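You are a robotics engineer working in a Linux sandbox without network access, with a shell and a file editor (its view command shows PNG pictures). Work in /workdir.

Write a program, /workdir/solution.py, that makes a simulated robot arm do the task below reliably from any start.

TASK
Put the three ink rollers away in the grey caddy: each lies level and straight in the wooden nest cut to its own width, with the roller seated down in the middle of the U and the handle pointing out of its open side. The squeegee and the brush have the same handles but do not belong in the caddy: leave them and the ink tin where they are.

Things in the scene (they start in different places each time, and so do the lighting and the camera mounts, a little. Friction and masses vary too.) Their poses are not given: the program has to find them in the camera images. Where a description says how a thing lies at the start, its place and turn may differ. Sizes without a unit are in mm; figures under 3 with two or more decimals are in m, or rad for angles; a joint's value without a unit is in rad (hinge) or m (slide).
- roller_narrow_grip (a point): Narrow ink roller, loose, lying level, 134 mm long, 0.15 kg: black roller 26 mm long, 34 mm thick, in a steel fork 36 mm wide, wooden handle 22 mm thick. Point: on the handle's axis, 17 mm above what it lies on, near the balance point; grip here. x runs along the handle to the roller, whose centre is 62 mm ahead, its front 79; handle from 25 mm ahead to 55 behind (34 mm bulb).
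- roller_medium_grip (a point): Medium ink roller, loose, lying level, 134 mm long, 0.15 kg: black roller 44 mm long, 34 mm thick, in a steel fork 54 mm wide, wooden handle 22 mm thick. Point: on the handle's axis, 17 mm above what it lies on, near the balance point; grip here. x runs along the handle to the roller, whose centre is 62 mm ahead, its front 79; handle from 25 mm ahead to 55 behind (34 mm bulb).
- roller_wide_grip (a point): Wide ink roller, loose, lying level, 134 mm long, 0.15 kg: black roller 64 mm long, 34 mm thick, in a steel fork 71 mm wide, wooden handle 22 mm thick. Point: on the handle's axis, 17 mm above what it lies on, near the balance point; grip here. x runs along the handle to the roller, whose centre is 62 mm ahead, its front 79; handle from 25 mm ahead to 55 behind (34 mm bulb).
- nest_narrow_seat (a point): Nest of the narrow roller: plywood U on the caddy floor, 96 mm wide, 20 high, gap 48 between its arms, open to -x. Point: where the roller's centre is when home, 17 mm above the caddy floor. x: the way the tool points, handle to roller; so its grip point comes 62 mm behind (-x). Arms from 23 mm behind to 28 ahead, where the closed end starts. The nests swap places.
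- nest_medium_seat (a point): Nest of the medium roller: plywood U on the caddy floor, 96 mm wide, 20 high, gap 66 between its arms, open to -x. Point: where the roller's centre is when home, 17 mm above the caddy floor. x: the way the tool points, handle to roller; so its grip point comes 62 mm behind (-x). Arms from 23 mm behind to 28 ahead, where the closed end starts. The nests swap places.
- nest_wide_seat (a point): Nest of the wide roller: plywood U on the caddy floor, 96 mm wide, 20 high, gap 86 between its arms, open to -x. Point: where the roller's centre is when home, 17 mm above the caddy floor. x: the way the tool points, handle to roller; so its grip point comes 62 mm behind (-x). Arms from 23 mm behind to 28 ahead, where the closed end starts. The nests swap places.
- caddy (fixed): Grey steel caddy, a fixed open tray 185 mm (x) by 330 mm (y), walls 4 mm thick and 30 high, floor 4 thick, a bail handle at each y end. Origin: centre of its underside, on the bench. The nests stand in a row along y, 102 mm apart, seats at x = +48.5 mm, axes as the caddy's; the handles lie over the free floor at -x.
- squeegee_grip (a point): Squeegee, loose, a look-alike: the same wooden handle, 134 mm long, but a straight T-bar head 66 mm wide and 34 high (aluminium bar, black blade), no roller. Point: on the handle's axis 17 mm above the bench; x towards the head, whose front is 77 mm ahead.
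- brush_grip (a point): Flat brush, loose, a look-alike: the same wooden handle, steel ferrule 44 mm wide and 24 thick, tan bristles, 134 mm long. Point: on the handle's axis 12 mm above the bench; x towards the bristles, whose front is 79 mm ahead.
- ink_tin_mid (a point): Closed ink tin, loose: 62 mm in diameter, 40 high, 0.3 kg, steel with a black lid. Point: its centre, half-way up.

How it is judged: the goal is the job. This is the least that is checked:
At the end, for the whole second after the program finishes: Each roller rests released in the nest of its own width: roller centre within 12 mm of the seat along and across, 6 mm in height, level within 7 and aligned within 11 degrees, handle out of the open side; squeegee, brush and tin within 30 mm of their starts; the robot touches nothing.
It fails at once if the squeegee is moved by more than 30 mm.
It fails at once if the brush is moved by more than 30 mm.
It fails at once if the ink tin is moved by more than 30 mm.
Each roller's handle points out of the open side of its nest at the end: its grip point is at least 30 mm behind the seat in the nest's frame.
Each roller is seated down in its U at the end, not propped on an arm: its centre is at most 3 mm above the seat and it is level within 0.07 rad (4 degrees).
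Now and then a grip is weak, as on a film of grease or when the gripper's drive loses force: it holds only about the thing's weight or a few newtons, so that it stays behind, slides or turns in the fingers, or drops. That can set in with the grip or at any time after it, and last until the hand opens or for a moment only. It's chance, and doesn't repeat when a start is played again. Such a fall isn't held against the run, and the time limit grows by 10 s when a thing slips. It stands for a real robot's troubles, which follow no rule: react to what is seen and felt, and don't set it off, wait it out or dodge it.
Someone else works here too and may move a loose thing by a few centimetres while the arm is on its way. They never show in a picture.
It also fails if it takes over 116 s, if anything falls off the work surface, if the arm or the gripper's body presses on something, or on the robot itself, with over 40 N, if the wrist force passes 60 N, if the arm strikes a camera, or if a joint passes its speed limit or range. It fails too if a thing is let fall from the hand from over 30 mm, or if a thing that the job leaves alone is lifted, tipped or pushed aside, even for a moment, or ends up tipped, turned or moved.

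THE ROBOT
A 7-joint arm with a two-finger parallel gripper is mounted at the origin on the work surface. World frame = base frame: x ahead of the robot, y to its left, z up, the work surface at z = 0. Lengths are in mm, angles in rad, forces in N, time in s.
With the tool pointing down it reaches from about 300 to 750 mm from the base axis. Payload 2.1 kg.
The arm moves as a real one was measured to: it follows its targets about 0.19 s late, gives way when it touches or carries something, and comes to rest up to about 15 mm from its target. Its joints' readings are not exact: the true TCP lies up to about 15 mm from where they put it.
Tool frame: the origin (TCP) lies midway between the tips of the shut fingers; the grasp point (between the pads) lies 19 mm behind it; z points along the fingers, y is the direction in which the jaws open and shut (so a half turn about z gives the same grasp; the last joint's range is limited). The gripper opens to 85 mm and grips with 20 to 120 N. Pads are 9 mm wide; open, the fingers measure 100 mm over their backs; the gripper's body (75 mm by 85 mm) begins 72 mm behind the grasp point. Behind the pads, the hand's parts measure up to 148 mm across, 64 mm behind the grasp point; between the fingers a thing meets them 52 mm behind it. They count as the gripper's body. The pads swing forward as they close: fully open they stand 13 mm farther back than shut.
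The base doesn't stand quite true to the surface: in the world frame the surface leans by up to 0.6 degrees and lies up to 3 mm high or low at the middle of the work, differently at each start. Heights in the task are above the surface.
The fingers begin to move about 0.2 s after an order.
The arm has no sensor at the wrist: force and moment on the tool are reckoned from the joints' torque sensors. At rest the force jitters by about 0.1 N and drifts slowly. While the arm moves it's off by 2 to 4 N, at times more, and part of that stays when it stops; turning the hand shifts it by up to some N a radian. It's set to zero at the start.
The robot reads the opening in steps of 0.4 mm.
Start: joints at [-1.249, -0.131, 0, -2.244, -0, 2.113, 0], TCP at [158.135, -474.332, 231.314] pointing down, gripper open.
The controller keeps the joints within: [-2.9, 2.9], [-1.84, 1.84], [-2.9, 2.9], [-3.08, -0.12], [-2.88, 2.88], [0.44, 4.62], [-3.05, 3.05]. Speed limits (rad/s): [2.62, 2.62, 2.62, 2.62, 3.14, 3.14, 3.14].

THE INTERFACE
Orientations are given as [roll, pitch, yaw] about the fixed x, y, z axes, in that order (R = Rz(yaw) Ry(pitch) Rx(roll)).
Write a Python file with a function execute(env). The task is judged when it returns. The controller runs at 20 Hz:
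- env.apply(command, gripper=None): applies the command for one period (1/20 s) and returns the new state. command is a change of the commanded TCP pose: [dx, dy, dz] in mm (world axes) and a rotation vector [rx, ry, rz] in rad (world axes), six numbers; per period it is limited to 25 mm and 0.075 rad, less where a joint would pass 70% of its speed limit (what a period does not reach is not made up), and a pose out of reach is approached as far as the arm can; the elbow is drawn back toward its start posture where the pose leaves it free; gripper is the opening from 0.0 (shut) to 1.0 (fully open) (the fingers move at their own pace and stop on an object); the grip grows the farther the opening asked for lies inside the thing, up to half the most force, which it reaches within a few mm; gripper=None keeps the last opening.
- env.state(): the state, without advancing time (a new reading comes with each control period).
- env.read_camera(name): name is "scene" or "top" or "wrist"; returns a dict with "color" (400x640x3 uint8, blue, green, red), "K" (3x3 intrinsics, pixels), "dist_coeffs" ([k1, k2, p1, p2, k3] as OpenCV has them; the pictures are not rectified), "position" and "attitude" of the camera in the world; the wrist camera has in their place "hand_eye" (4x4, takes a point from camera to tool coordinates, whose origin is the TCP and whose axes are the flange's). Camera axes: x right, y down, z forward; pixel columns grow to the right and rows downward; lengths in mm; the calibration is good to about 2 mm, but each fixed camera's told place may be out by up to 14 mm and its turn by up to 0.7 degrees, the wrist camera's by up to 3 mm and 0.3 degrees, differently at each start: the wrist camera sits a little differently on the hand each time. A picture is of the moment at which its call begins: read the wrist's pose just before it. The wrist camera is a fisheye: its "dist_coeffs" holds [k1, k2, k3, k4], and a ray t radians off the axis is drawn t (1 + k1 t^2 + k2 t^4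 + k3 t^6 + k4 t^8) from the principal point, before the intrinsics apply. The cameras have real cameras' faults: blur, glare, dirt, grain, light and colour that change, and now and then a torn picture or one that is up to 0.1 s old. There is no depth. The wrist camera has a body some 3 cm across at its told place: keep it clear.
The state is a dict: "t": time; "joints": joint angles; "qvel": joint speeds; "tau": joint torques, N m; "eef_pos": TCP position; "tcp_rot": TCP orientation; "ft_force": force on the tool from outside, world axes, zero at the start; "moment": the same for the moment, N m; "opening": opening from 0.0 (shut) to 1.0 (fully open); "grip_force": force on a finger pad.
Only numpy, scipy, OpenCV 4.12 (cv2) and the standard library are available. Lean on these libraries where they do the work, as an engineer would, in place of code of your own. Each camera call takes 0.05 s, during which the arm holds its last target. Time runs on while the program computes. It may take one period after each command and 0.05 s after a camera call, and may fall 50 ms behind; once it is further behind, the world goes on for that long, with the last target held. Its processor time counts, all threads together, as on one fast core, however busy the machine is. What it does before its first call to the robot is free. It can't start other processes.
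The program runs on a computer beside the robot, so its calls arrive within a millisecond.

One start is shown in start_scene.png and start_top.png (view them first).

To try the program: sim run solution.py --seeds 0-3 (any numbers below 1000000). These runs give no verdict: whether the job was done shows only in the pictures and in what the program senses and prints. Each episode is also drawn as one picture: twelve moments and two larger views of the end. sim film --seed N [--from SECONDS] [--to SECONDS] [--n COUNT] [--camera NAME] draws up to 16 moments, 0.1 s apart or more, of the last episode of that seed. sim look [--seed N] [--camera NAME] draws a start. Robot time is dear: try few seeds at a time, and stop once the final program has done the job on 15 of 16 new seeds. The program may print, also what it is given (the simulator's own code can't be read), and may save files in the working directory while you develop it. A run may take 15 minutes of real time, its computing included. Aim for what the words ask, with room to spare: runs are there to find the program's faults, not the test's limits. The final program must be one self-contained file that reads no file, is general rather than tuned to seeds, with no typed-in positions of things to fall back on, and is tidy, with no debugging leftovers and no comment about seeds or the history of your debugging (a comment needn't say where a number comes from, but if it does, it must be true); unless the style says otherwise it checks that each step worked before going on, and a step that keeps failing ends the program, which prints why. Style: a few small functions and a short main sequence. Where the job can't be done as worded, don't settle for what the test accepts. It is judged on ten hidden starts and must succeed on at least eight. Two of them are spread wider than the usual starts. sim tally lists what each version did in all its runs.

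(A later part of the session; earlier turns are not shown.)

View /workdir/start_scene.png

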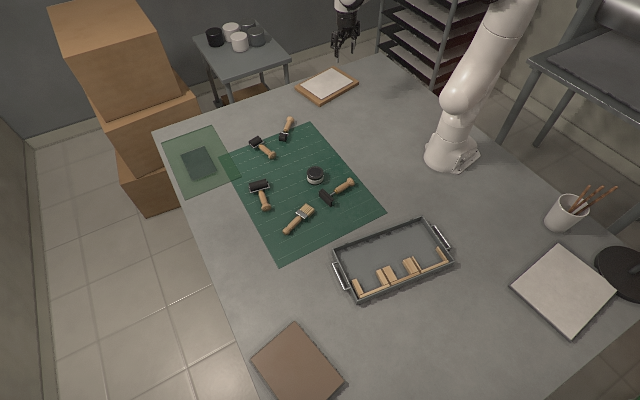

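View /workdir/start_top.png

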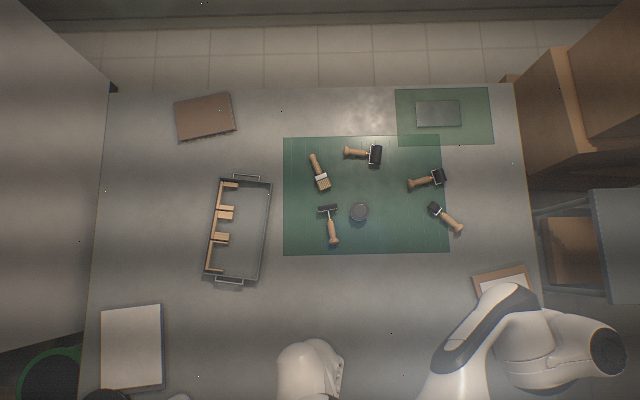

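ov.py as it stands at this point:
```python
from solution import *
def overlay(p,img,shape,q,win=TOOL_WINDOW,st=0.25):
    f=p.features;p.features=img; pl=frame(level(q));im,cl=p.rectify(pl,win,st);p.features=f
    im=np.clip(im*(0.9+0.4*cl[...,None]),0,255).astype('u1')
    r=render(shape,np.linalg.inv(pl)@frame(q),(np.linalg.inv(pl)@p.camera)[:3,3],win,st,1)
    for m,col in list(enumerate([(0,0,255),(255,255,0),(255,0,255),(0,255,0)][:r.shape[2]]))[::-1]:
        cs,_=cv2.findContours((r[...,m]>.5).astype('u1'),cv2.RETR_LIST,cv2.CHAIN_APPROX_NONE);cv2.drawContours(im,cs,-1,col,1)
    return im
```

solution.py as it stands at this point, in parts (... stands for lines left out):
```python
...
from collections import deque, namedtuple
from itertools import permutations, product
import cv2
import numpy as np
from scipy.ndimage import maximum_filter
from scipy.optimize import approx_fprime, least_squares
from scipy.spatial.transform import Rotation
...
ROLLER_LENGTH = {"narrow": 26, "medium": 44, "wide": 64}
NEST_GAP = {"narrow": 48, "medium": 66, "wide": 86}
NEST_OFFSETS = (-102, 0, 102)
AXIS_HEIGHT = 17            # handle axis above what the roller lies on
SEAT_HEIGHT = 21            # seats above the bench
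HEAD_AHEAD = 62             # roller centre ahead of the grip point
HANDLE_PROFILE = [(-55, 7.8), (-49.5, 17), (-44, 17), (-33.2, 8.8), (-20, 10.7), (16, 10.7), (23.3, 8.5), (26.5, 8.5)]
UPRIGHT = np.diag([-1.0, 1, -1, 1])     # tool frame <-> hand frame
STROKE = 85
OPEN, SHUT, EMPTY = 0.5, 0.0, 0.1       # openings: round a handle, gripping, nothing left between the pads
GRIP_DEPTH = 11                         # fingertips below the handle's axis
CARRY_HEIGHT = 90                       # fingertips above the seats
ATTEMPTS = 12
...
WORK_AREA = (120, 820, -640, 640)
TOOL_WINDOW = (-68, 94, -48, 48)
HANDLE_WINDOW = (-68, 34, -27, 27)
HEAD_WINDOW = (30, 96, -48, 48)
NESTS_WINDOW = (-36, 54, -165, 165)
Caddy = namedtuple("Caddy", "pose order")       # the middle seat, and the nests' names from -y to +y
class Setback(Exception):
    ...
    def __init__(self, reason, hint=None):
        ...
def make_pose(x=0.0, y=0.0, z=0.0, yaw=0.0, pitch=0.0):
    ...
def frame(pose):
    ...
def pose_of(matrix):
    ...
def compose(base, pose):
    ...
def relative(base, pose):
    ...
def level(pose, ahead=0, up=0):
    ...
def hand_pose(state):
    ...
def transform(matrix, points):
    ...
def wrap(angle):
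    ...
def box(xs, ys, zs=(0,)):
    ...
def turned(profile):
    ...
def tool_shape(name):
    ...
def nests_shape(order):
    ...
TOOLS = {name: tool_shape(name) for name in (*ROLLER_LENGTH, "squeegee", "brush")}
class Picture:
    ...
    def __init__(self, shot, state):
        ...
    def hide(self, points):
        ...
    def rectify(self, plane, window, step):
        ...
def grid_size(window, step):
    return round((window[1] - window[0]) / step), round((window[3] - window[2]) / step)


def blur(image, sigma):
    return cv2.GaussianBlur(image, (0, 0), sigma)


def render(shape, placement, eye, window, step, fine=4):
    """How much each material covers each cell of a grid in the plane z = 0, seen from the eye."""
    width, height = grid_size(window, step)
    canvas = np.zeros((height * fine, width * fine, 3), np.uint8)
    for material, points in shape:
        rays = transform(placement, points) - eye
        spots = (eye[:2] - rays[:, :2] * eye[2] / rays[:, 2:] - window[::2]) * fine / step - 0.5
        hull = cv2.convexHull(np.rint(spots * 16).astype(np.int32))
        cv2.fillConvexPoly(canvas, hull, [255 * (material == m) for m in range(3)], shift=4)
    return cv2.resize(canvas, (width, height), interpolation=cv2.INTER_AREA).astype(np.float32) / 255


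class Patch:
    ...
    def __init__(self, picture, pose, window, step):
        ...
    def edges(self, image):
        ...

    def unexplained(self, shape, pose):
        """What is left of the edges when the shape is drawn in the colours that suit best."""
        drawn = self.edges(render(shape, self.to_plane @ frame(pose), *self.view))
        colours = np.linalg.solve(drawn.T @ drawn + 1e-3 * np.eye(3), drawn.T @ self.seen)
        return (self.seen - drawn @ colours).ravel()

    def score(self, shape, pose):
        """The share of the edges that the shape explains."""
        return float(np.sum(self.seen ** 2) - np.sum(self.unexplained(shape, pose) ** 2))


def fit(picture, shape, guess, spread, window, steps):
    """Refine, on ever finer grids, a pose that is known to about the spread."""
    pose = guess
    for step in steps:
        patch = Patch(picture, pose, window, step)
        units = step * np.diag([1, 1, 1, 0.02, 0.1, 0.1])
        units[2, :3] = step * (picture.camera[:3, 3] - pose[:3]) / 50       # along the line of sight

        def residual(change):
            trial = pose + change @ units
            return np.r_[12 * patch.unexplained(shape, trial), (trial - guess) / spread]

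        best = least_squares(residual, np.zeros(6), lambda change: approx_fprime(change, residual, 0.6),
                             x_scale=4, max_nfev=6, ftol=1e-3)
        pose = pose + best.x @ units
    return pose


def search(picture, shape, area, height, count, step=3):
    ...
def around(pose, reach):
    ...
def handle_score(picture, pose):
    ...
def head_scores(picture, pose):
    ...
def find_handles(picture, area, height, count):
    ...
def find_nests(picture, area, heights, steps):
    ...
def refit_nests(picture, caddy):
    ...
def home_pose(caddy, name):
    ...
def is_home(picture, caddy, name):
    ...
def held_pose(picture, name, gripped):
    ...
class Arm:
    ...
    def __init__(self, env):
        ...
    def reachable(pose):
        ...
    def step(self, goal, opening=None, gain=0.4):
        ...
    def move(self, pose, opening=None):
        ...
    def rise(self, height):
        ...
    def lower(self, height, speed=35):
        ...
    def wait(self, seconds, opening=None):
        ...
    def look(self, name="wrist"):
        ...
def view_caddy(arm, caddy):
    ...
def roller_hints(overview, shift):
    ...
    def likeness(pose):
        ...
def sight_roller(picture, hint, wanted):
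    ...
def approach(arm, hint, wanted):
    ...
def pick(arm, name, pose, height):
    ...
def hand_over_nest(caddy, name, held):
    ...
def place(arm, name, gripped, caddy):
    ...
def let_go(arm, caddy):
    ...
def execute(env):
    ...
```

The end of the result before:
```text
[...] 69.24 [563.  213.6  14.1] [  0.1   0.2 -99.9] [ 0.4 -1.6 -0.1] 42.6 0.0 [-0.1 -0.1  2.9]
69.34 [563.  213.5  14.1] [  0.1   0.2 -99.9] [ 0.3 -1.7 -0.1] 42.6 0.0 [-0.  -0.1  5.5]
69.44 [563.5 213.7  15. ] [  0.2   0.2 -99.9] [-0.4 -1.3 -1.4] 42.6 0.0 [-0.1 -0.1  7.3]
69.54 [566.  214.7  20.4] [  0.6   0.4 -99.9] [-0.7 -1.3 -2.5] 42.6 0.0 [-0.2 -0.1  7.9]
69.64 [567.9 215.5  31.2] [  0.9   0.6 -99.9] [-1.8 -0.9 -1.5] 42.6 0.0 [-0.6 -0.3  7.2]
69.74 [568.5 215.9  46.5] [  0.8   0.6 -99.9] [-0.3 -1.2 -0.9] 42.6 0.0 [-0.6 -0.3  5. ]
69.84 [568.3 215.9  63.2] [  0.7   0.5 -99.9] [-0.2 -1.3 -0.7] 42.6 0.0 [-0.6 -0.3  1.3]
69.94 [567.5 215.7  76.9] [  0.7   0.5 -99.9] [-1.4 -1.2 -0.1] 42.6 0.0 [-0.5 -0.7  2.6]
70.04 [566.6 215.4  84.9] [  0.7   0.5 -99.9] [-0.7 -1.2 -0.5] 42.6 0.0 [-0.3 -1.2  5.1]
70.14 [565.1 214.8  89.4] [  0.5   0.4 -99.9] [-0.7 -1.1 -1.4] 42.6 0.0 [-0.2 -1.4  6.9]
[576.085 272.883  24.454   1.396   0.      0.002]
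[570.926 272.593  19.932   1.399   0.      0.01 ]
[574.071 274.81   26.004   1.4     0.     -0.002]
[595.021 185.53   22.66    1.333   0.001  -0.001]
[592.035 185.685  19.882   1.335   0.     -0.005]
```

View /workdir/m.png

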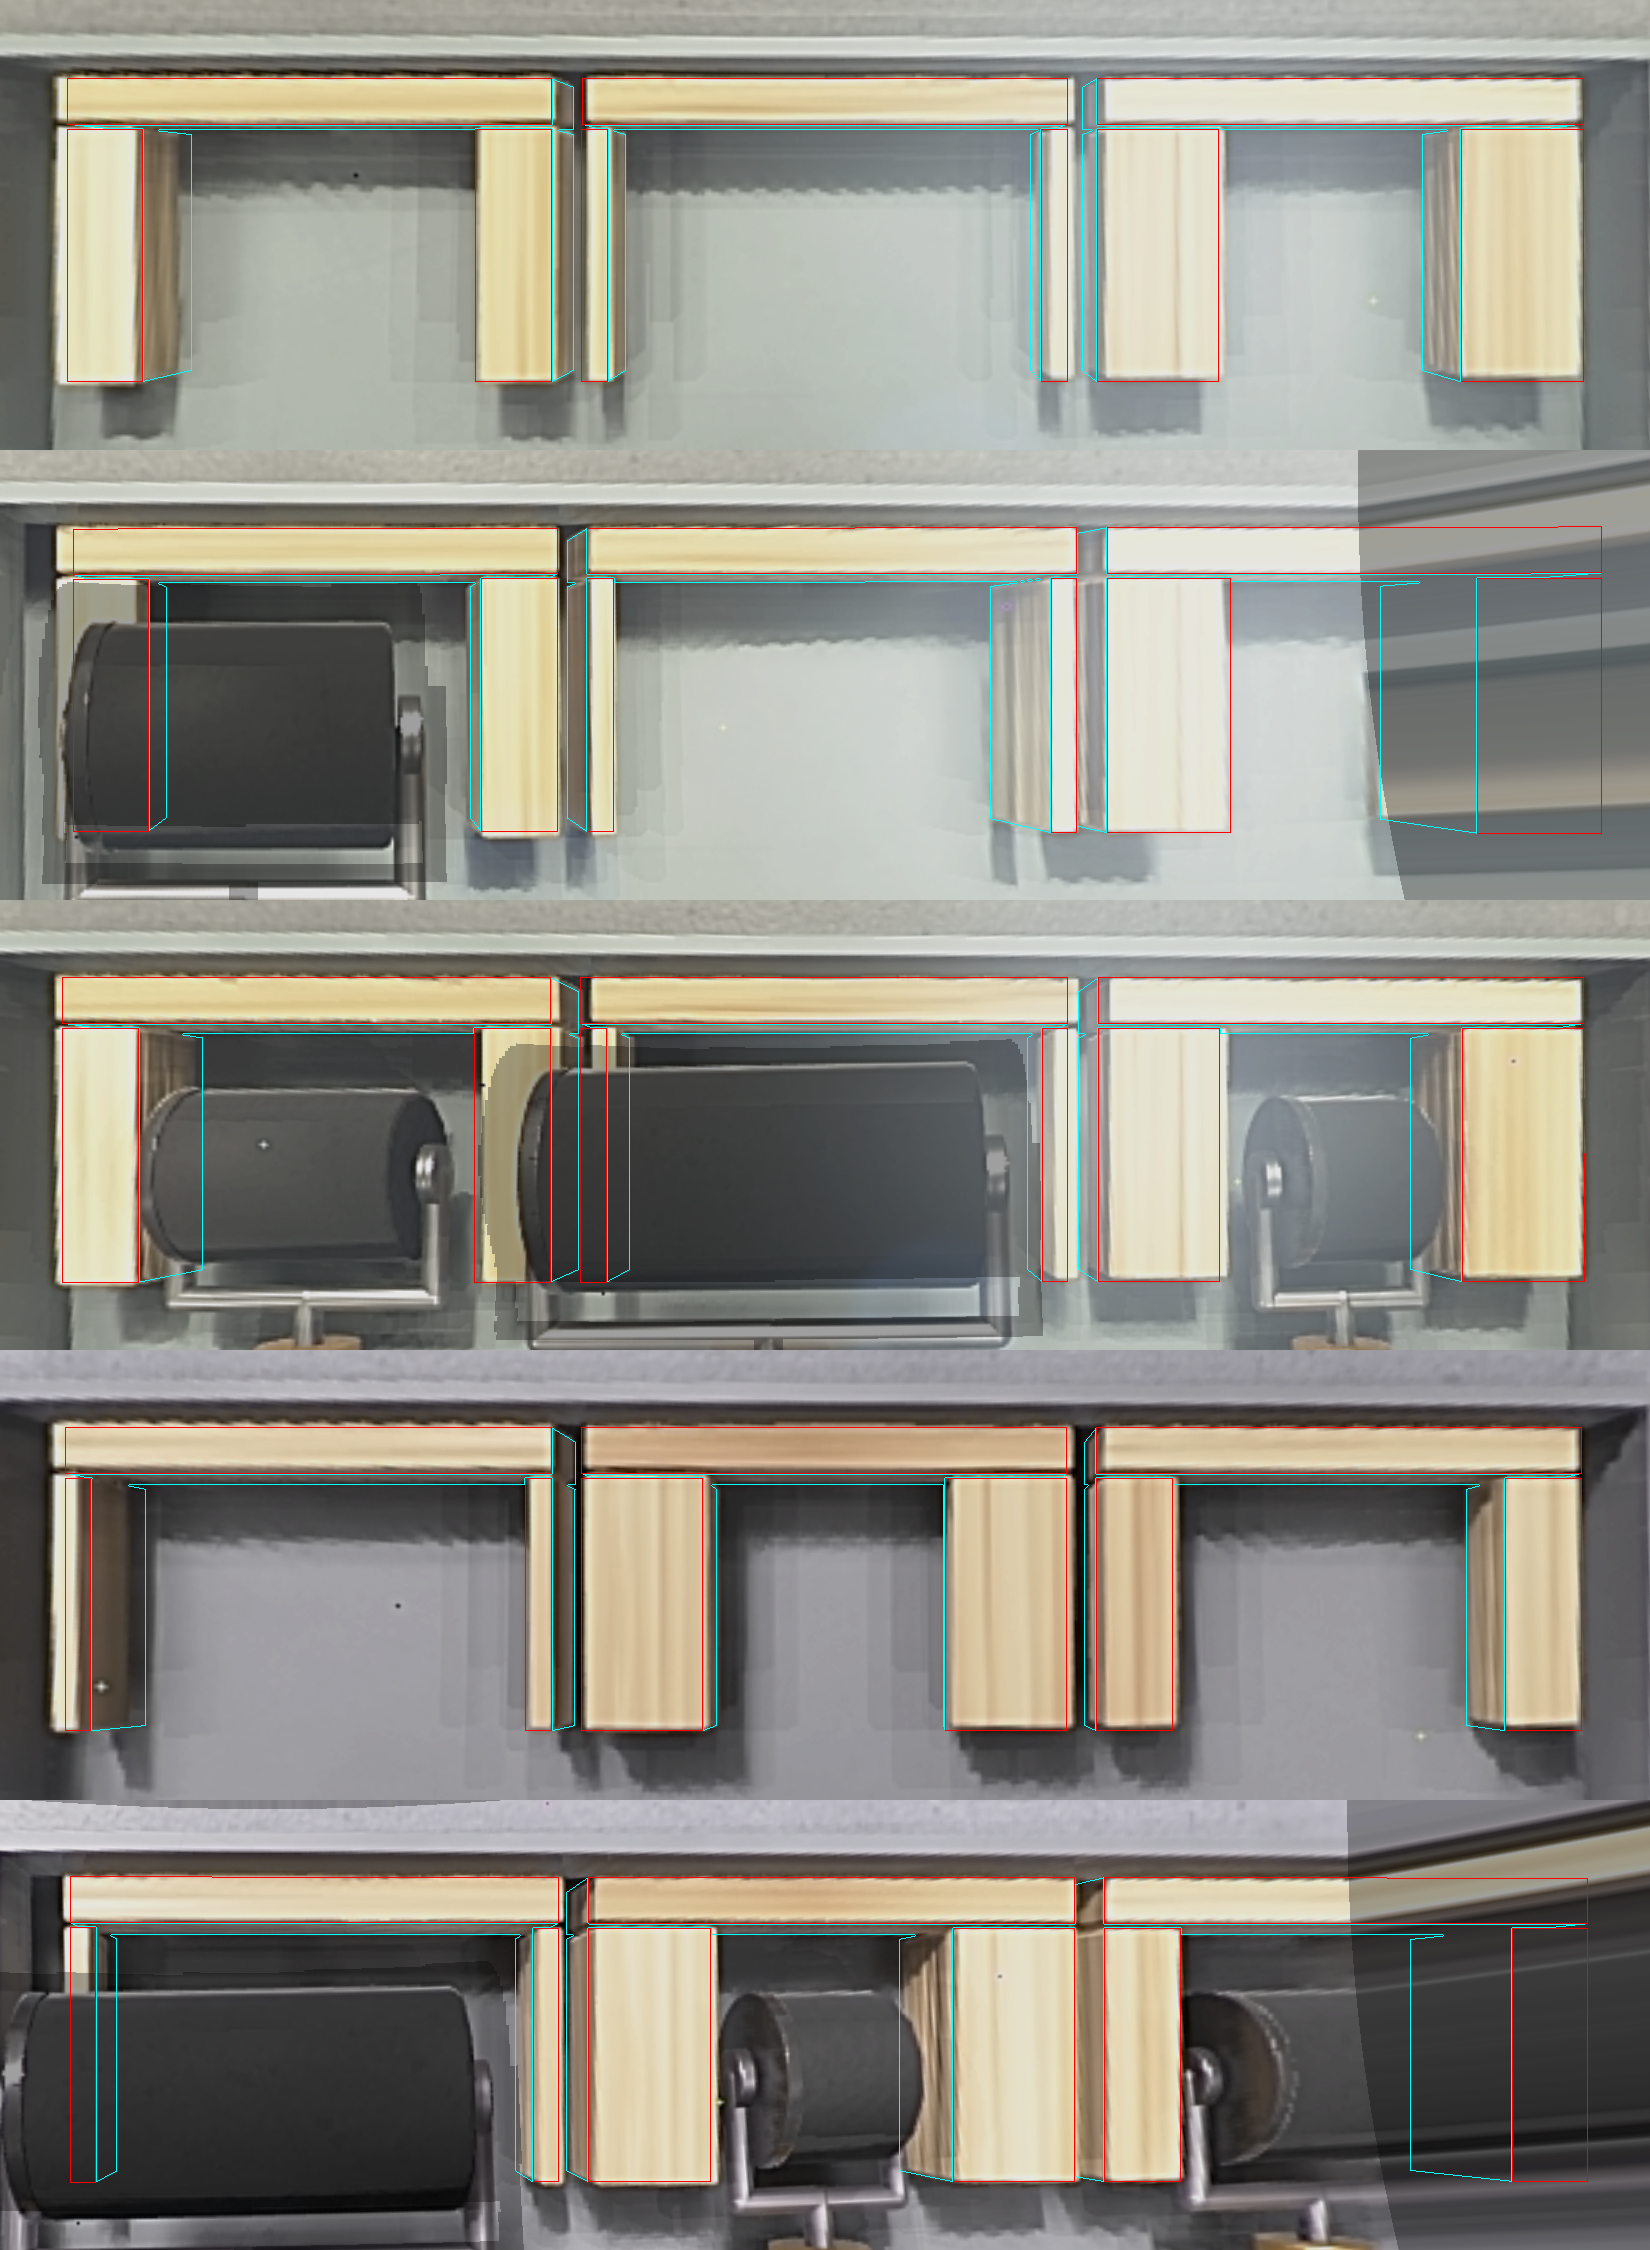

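```bash
cd /workdir; cat > t6.py <<'E'
from ov import *
import pickle
np.set_printoptions(precision=3,suppress=True,linewidth=170)
O=[]
for f,c,I in (('d/r15863_27662.pkl',Caddy(make_pose(576.5,272.7,23.4,1.4),('medium','wide','narrow')),[(1,0),(7,0),(13,0),(19,0),(6,'medium'),(12,'narrow'),(18,'wide')]),('d/r15939_27901.pkl',Caddy(make_pose(595,186,23.5,1.34),('wide','narrow','medium')),[(1,0),(7,0),(13,0),(6,'narrow'),(12,'medium'),(18,'wide'),(20,'wide')]),
  ('d/r15259_27004.pkl',Caddy(make_pose(505,275,25,1.59),('wide','medium','narrow')),[(2,0),(25,0),(22,'medium')])):
  rec,log=pickle.load(open(f,'rb'))
  for i,n in I:
    p=Picture(*rec[i]);z=None
    if n:
        for m,part in TOOLS[n]:p.hide(transform(frame(make_pose(0,-1,11)), part * [1.05, 1.15, 1]))
        z=[l[2]['eef_pos'][2] for l in log if l[2]['t']>rec[i][1]['t'] and l[2]['ft_force'][2]>2][0]+11
    sh=nests_shape(c.order);out=[]
    for r in (-.04,0,.04):
        g=c.pose+[0,0,0,0,0,r]
        q=fit(p,sh,g,(10,10,10,.1,.05,.1),NESTS_WINDOW,(2.5,1.5,1.));out.append((Patch(p,c.pose,NESTS_WINDOW,1).score(sh,q),q))
    for sc,q in out: print(i,n,round(sc,3),q,n and (home_pose(Caddy(q,c.order),n)[2].round(1),round(z,1)))
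    q=max(out,key=lambda o:o[0])[1]
    if i in(1,18):O.append(np.rot90(overlay(p,rec[i][0]['color'],sh,q,NESTS_WINDOW,.2)))
cv2.imwrite('m.png',np.vstack(O))
E
OMP_NUM_THREADS=1 OPENBLAS_NUM_THREADS=1 python3 t6.py
```

View /workdir/m.png

```text
1 0 0.488 [575.493 272.955  25.339   1.393   0.034  -0.009] 0
1 0 0.431 [576.147 272.876  24.647   1.396   0.03    0.   ] 0
1 0 0.257 [576.953 272.707  26.777   1.398   0.034   0.032] 0
7 0 0.463 [574.917 272.534  26.111   1.395   0.018  -0.024] 0
7 0 0.4 [575.509 272.479  26.434   1.397   0.035  -0.004] 0
7 0 0.251 [576.301 272.034  26.722   1.399   0.038   0.026] 0
13 0 0.481 [574.192 272.628  26.084   1.392   0.021  -0.036] 0
13 0 0.438 [575.076 272.492  26.227   1.395   0.017  -0.015] 0
13 0 0.28 [575.875 272.12   26.603   1.398   0.029   0.02 ] 0
19 0 0.434 [574.681 272.396  26.121   1.393   0.025  -0.031] 0
19 0 0.4 [575.353 272.294  26.281   1.395   0.02   -0.012] 0
19 0 0.284 [576.187 272.146  26.572   1.398   0.035   0.016] 0
6 medium 0.371 [569.433 273.441  14.901   1.411   0.021   0.091] (np.float64(6.9), np.float64(27.9))
6 medium 0.36 [569.304 273.648  14.304   1.413   0.024   0.101] (np.float64(5.5), np.float64(27.9))
6 medium 0.322 [568.32  274.267  10.681   1.418   0.007   0.159] (np.float64(-5.1), np.float64(27.9))
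12 narrow 0.2 [573.757 276.629  36.789   1.425  -0.024   0.183] (np.float64(53.9), np.float64(26.2))
12 narrow 0.193 [572.896 276.581  39.468   1.432  -0.025   0.21 ] (np.float64(59.2), np.float64(26.2))
12 narrow 0.196 [573.812 276.654  37.336   1.429  -0.019   0.193] (np.float64(55.7), np.float64(26.2))
18 wide 0.458 [572.783 275.082  26.114   1.399   0.014  -0.018] (np.float64(27.0), np.float64(27.3))
18 wide 0.348 [574.025 274.843  26.499   1.401   0.018  -0.001] (np.float64(27.6), np.float64(27.3))
18 wide 0.206 [576.628 274.192  27.354   1.404   0.022   0.022] (np.float64(28.7), np.float64(27.3))
1 0 0.581 [594.572 185.997  24.397   1.333   0.041  -0.009] 0
1 0 0.482 [595.082 185.888  22.834   1.337   0.027   0.002] 0
1 0 0.398 [594.867 185.865  24.454   1.35    0.028   0.097] 0
7 0 0.362 [594.819 185.363  24.218   1.336   0.061   0.026] 0
7 0 0.402 [595.029 185.56   21.344   1.34    0.045   0.056] 0
7 0 0.374 [594.855 185.167  23.738   1.346   0.02    0.098] 0
13 0 0.38 [594.883 185.286  22.689   1.332   0.082   0.004] 0
13 0 0.381 [595.044 185.794  22.532   1.337   0.032   0.011] 0
13 0 0.345 [594.73  185.46   23.165   1.345   0.013   0.097] 0
6 narrow 0.408 [593.174 187.826  23.788   1.334   0.084  -0.011] (np.float64(29.0), np.float64(24.9))
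6 narrow 0.337 [593.638 187.523  24.201   1.338   0.082  -0.002] (np.float64(29.3), np.float64(24.9))
6 narrow 0.221 [594.414 187.247  26.256   1.341   0.087   0.016] (np.float64(31.6), np.float64(24.9))
12 medium 0.463 [592.645 192.266  26.62    1.339   0.02   -0.028] (np.float64(24.9), np.float64(22.7))
12 medium 0.375 [593.468 192.043  26.957   1.344   0.024  -0.002] (np.float64(28.3), np.float64(22.7))
12 medium 0.279 [587.829 191.849  36.334   1.351   0.005   0.048] (np.float64(41.5), np.float64(22.7))
18 wide 0.488 [591.773 185.776  20.252   1.333   0.002  -0.024] (np.float64(22.8), np.float64(27.7))
18 wide 0.483 [591.745 185.883  20.038   1.333   0.003  -0.021] (np.float64(22.3), np.float64(27.7))
18 wide 0.478 [591.784 185.844  20.07    1.334   0.005  -0.016] (np.float64(22.0), np.float64(27.7))
20 wide 0.476 [591.676 185.709  20.01    1.334   0.001  -0.015] (np.float64(21.6), np.float64(27.8))
20 wide 0.477 [591.681 185.638  20.281   1.334  -0.001  -0.016] (np.float64(21.9), np.float64(27.8))
20 wide 0.473 [591.737 185.726  20.221   1.334   0.005  -0.015] (np.float64(22.1), np.float64(27.8))
2 0 0.608 [504.798 275.354  24.338   1.588   0.008  -0.025] 0
2 0 0.601 [505.006 275.606  24.628   1.588   0.017  -0.019] 0
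2 0 0.444 [505.667 275.035  26.206   1.585   0.018   0.006] 0
25 0 0.534 [504.261 275.415  23.261   1.591   0.043   0.004] 0
25 0 0.501 [504.321 275.377  23.11    1.591   0.047   0.01 ] 0
25 0 0.372 [504.944 275.264  25.14    1.593   0.034   0.034] 0
22 medium 0.522 [503.906 276.412  24.626   1.595   0.052  -0.001] (np.float64(27.9), np.float64(28.8))
22 medium 0.586 [503.333 276.326  24.181   1.592   0.04   -0.009] (np.float64(26.7), np.float64(28.8))
22 medium 0.377 [504.331 276.334  25.07    1.595   0.049   0.019] (np.float64(28.1), np.float64(28.8))
```

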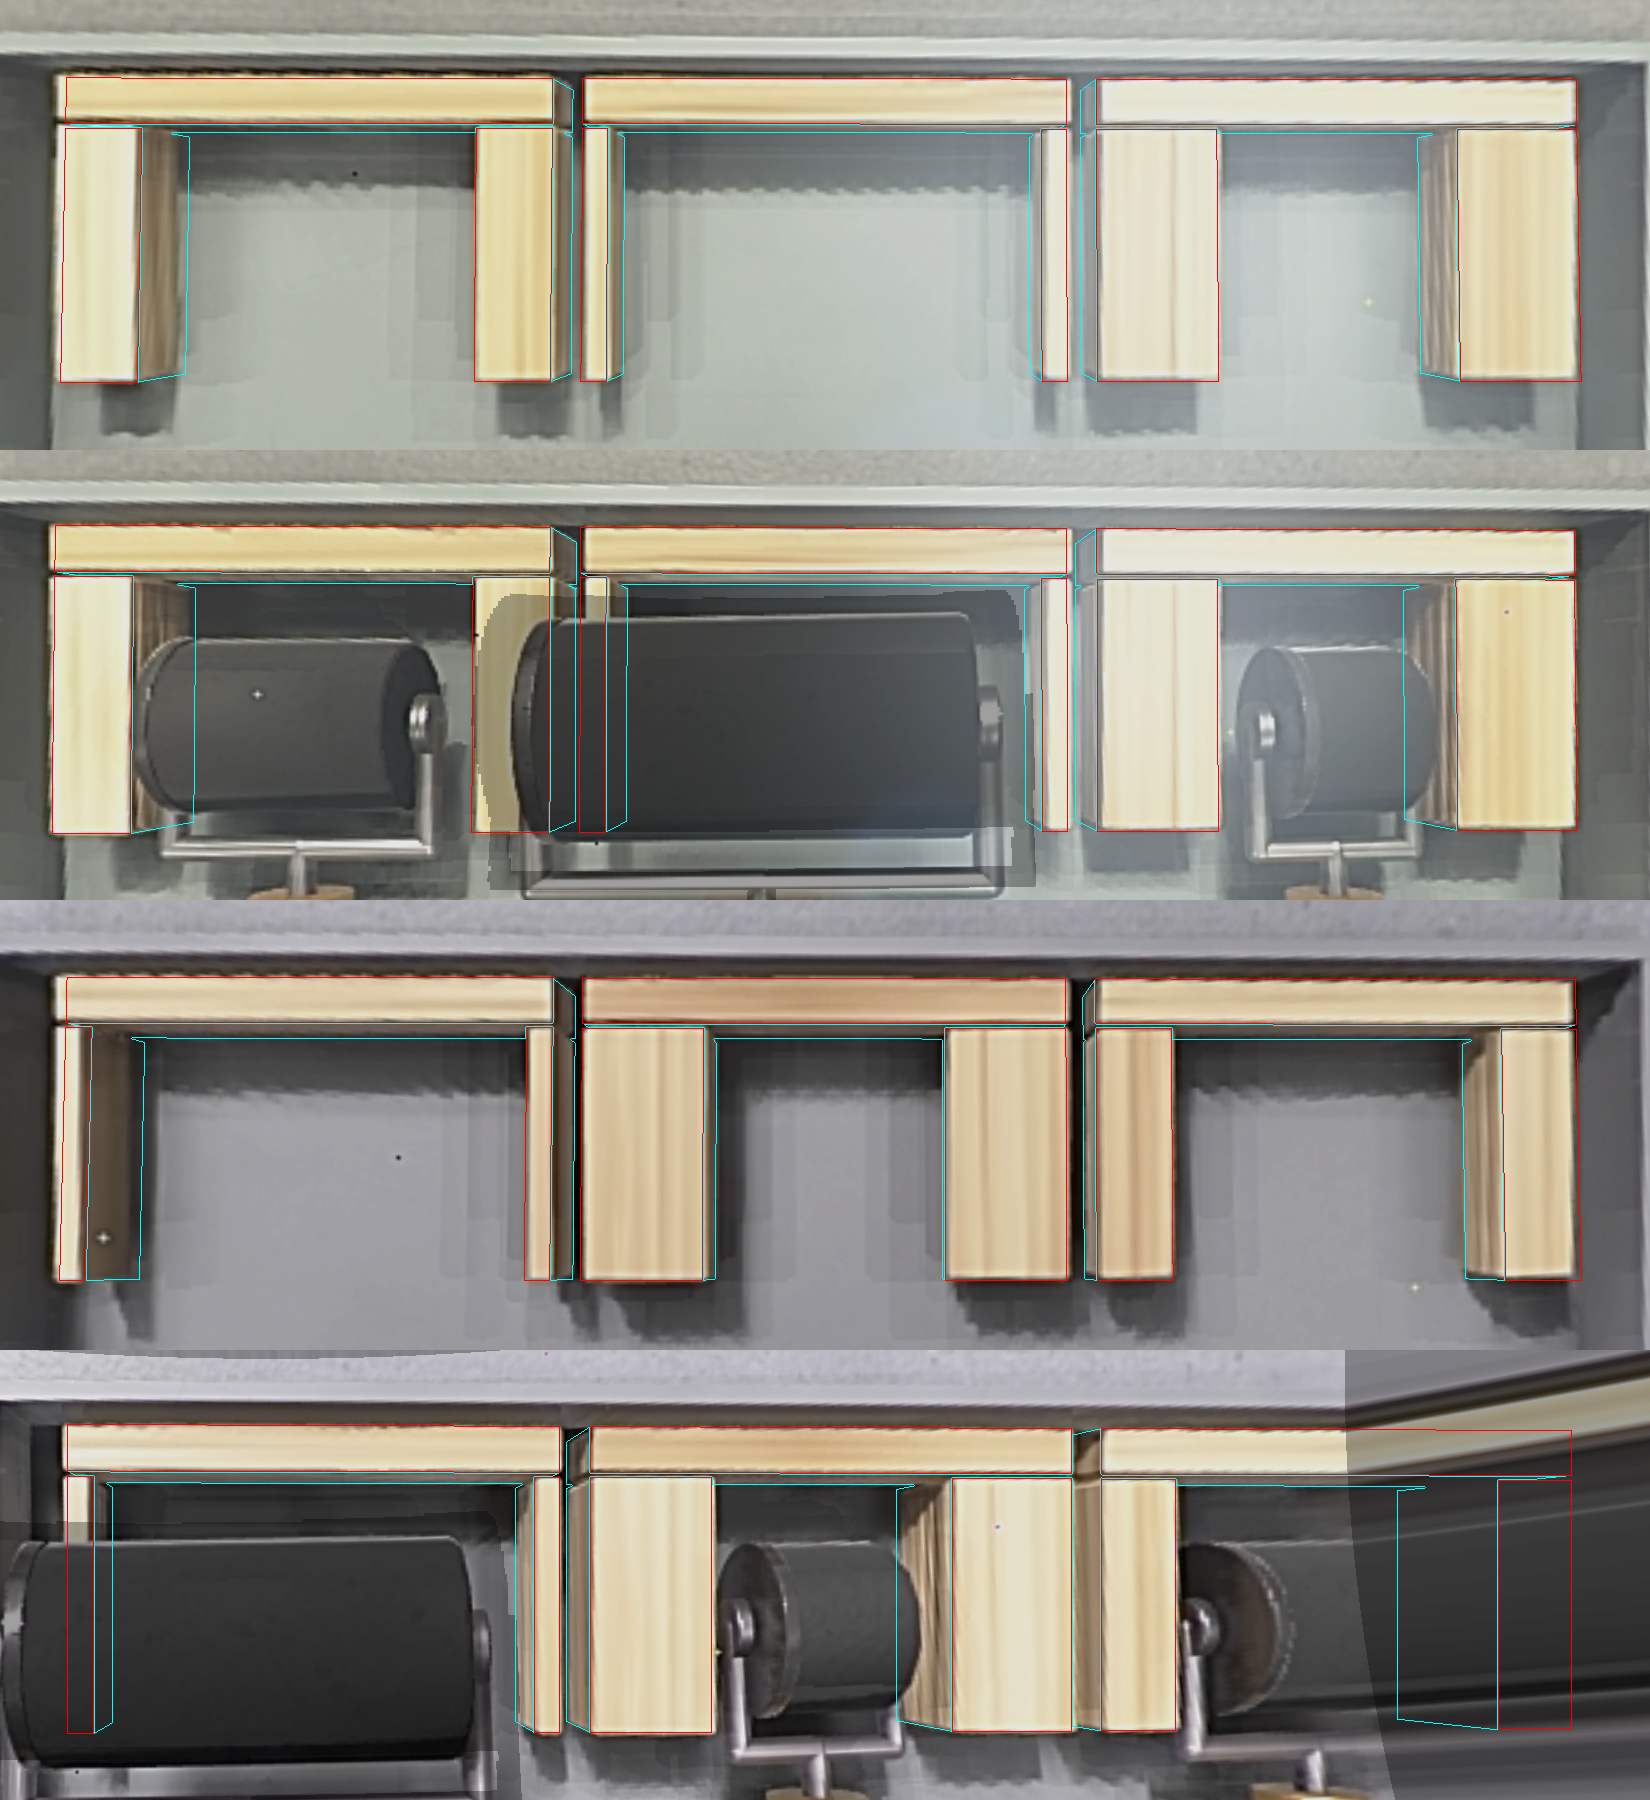

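```bash
cd /workdir; cat > ed.py <<'E'
s=open('solution.py').read()
def sub(a,b,new):
    global s
    i=s.index(a);j=s.index(b,i);s=s[:i]+new+s[j:]
def rep(a,b):
    global s
    assert s.count(a)==1,(s.count(a),a)
    s=s.replace(a,b)
def save(): open('solution.py','w').write(s)
E
python3 - <<'E'
exec(open('ed.py').read())
rep('''def render(''','''def cast(points, eye):
    """Where the lines from the eye through the points meet the plane z = 0."""
    rays = points - eye
    return eye[:2] - rays[:, :2] * eye[2] / rays[:, 2:]


def render(''')
rep('''        rays = transform(placement, points) - eye
        spots = (eye[:2] - rays[:, :2] * eye[2] / rays[:, 2:] - window[::2]) * fine / step - 0.5
''','''        spots = (cast(transform(placement, points), eye) - window[::2]) * fine / step - 0.5
''')
sub("        units = step * np.diag","\n        def residual",'''        units = patch.unit_changes(shape, pose, spread)
''')
rep('''    def score(self''','''    def unit_changes(self, shape, pose, spread):
        """Six independent changes of pose, each moving the drawn shape by up to about one cell."""
        eye, _, step = self.view
        points = np.vstack([part[::max(1, len(part) // 8)] for _, part in shape])
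        motion = approx_fprime(pose, lambda p: cast(transform(self.to_plane @ frame(p), points), eye).ravel() / step, 1e-4)
        return np.linalg.inv(np.linalg.cholesky(motion.T @ motion / len(points) + np.diag(0.25 / np.square(spread))))

    def score(self''')
save()
E
sed -i 's/(10,10,10,.1,.05,.1)/(10,10,10,.1,.03,.05)/; s/(-.04,0,.04)/(-.04,0,.03)/' t6.py; OMP_NUM_THREADS=1 OPENBLAS_NUM_THREADS=1 python3 t6.py | sed 's/np.float64//g'
```

```text
1 0 0.563 [574.712 273.054  25.288   1.394   0.013  -0.036] 0
1 0 0.564 [574.642 273.004  25.387   1.394   0.011  -0.035] 0
1 0 0.562 [574.752 273.036  25.29    1.394   0.01   -0.034] 0
7 0 0.482 [574.463 272.581  25.693   1.394   0.008  -0.035] 0
7 0 0.482 [574.476 272.61   25.91    1.394   0.012  -0.033] 0
7 0 0.482 [574.523 272.583  25.671   1.394   0.009  -0.033] 0
13 0 0.48 [574.354 272.577  25.956   1.394   0.008  -0.034] 0
13 0 0.481 [574.36  272.575  26.009   1.394   0.008  -0.033] 0
13 0 0.482 [574.371 272.57   25.992   1.394   0.007  -0.033] 0
19 0 0.433 [574.709 272.345  26.051   1.393   0.012  -0.032] 0
19 0 0.434 [574.707 272.338  26.15    1.394   0.011  -0.031] 0
19 0 0.434 [574.698 272.337  26.254   1.394   0.01   -0.029] 0
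6 medium 0.479 [571.547 272.179  22.364   1.396   0.01   -0.034] ((26.5), (27.9))
6 medium 0.486 [571.488 272.266  21.997   1.397   0.008  -0.026] ((25.1), (27.9))
6 medium 0.482 [571.527 272.305  22.094   1.397   0.012  -0.022] ((25.2), (27.9))
12 narrow 0.596 [571.562 278.577  28.182   1.399  -0.001  -0.045] ((23.5), (26.2))
12 narrow 0.6 [571.35  278.472  28.65    1.399  -0.006  -0.037] ((24.5), (26.2))
12 narrow 0.599 [571.327 278.477  29.124   1.4    -0.003  -0.031] ((25.8), (26.2))
18 wide 0.496 [571.843 275.211  25.867   1.398   0.004  -0.033] ((26.1), (27.3))
18 wide 0.496 [572.027 275.188  25.823   1.398   0.006  -0.03 ] ((26.2), (27.3))
18 wide 0.495 [572.087 275.183  25.838   1.399   0.006  -0.029] ((26.2), (27.3))
1 0 0.702 [593.939 186.197  23.396   1.33    0.008  -0.039] 0
1 0 0.703 [593.97  186.208  23.519   1.33    0.01   -0.038] 0
1 0 0.702 [593.994 186.187  23.557   1.33    0.01   -0.037] 0
7 0 0.619 [594.056 185.562  23.751   1.33    0.01   -0.035] 0
7 0 0.618 [594.095 185.54   23.967   1.331   0.011  -0.034] 0
7 0 0.618 [594.122 185.537  24.003   1.331   0.012  -0.033] 0
13 0 0.588 [593.834 185.798  24.011   1.331   0.009  -0.036] 0
13 0 0.588 [593.795 185.781  23.867   1.33    0.008  -0.036] 0
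13 0 0.586 [593.902 185.784  24.031   1.331   0.009  -0.033] 0
6 narrow 0.609 [592.057 188.502  24.019   1.334   0.005  -0.038] ((24.3), (24.9))
6 narrow 0.605 [592.168 188.489  24.221   1.334   0.008  -0.035] ((24.7), (24.9))
6 narrow 0.606 [592.172 188.502  24.107   1.334   0.007  -0.036] ((24.5), (24.9))
12 medium 0.484 [592.075 192.182  26.59    1.335   0.008  -0.048] ((22.3), (22.7))
12 medium 0.488 [592.106 192.123  26.542   1.334   0.008  -0.043] ((22.6), (22.7))
12 medium 0.485 [592.221 192.114  26.459   1.335   0.007  -0.041] ((22.7), (22.7))
18 wide 0.491 [591.874 185.685  20.746   1.333   0.004  -0.028] ((23.8), (27.7))
18 wide 0.49 [591.904 185.706  20.696   1.333   0.004  -0.025] ((23.5), (27.7))
18 wide 0.486 [591.884 185.741  20.573   1.334   0.002  -0.022] ((23.0), (27.7))
20 wide 0.484 [591.741 185.613  20.693   1.333   0.001  -0.025] ((23.3), (27.8))
20 wide 0.482 [591.755 185.621  20.661   1.333  -0.001  -0.023] ((22.9), (27.8))
20 wide 0.482 [591.757 185.602  20.628   1.334  -0.     -0.02 ] ((22.7), (27.8))
2 0 0.608 [504.805 275.458  24.517   1.589   0.009  -0.025] 0
2 0 0.606 [504.848 275.542  24.468   1.589  -0.005  -0.024] 0
2 0 0.607 [504.899 275.356  24.241   1.588   0.007  -0.024] 0
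25 0 0.638 [503.815 275.403  24.105   1.589   0.012  -0.021] 0
25 0 0.637 [503.812 275.404  24.06    1.589   0.008  -0.02 ] 0
25 0 0.637 [503.833 275.428  24.135   1.589   0.01   -0.018] 0
22 medium 0.634 [502.663 276.482  24.092   1.591   0.012  -0.019] ((24.8), (28.8))
22 medium 0.633 [502.676 276.524  24.106   1.591   0.016  -0.019] ((25.1), (28.8))
22 medium 0.633 [502.703 276.499  24.109   1.592   0.011  -0.018] ((24.8), (28.8))
```

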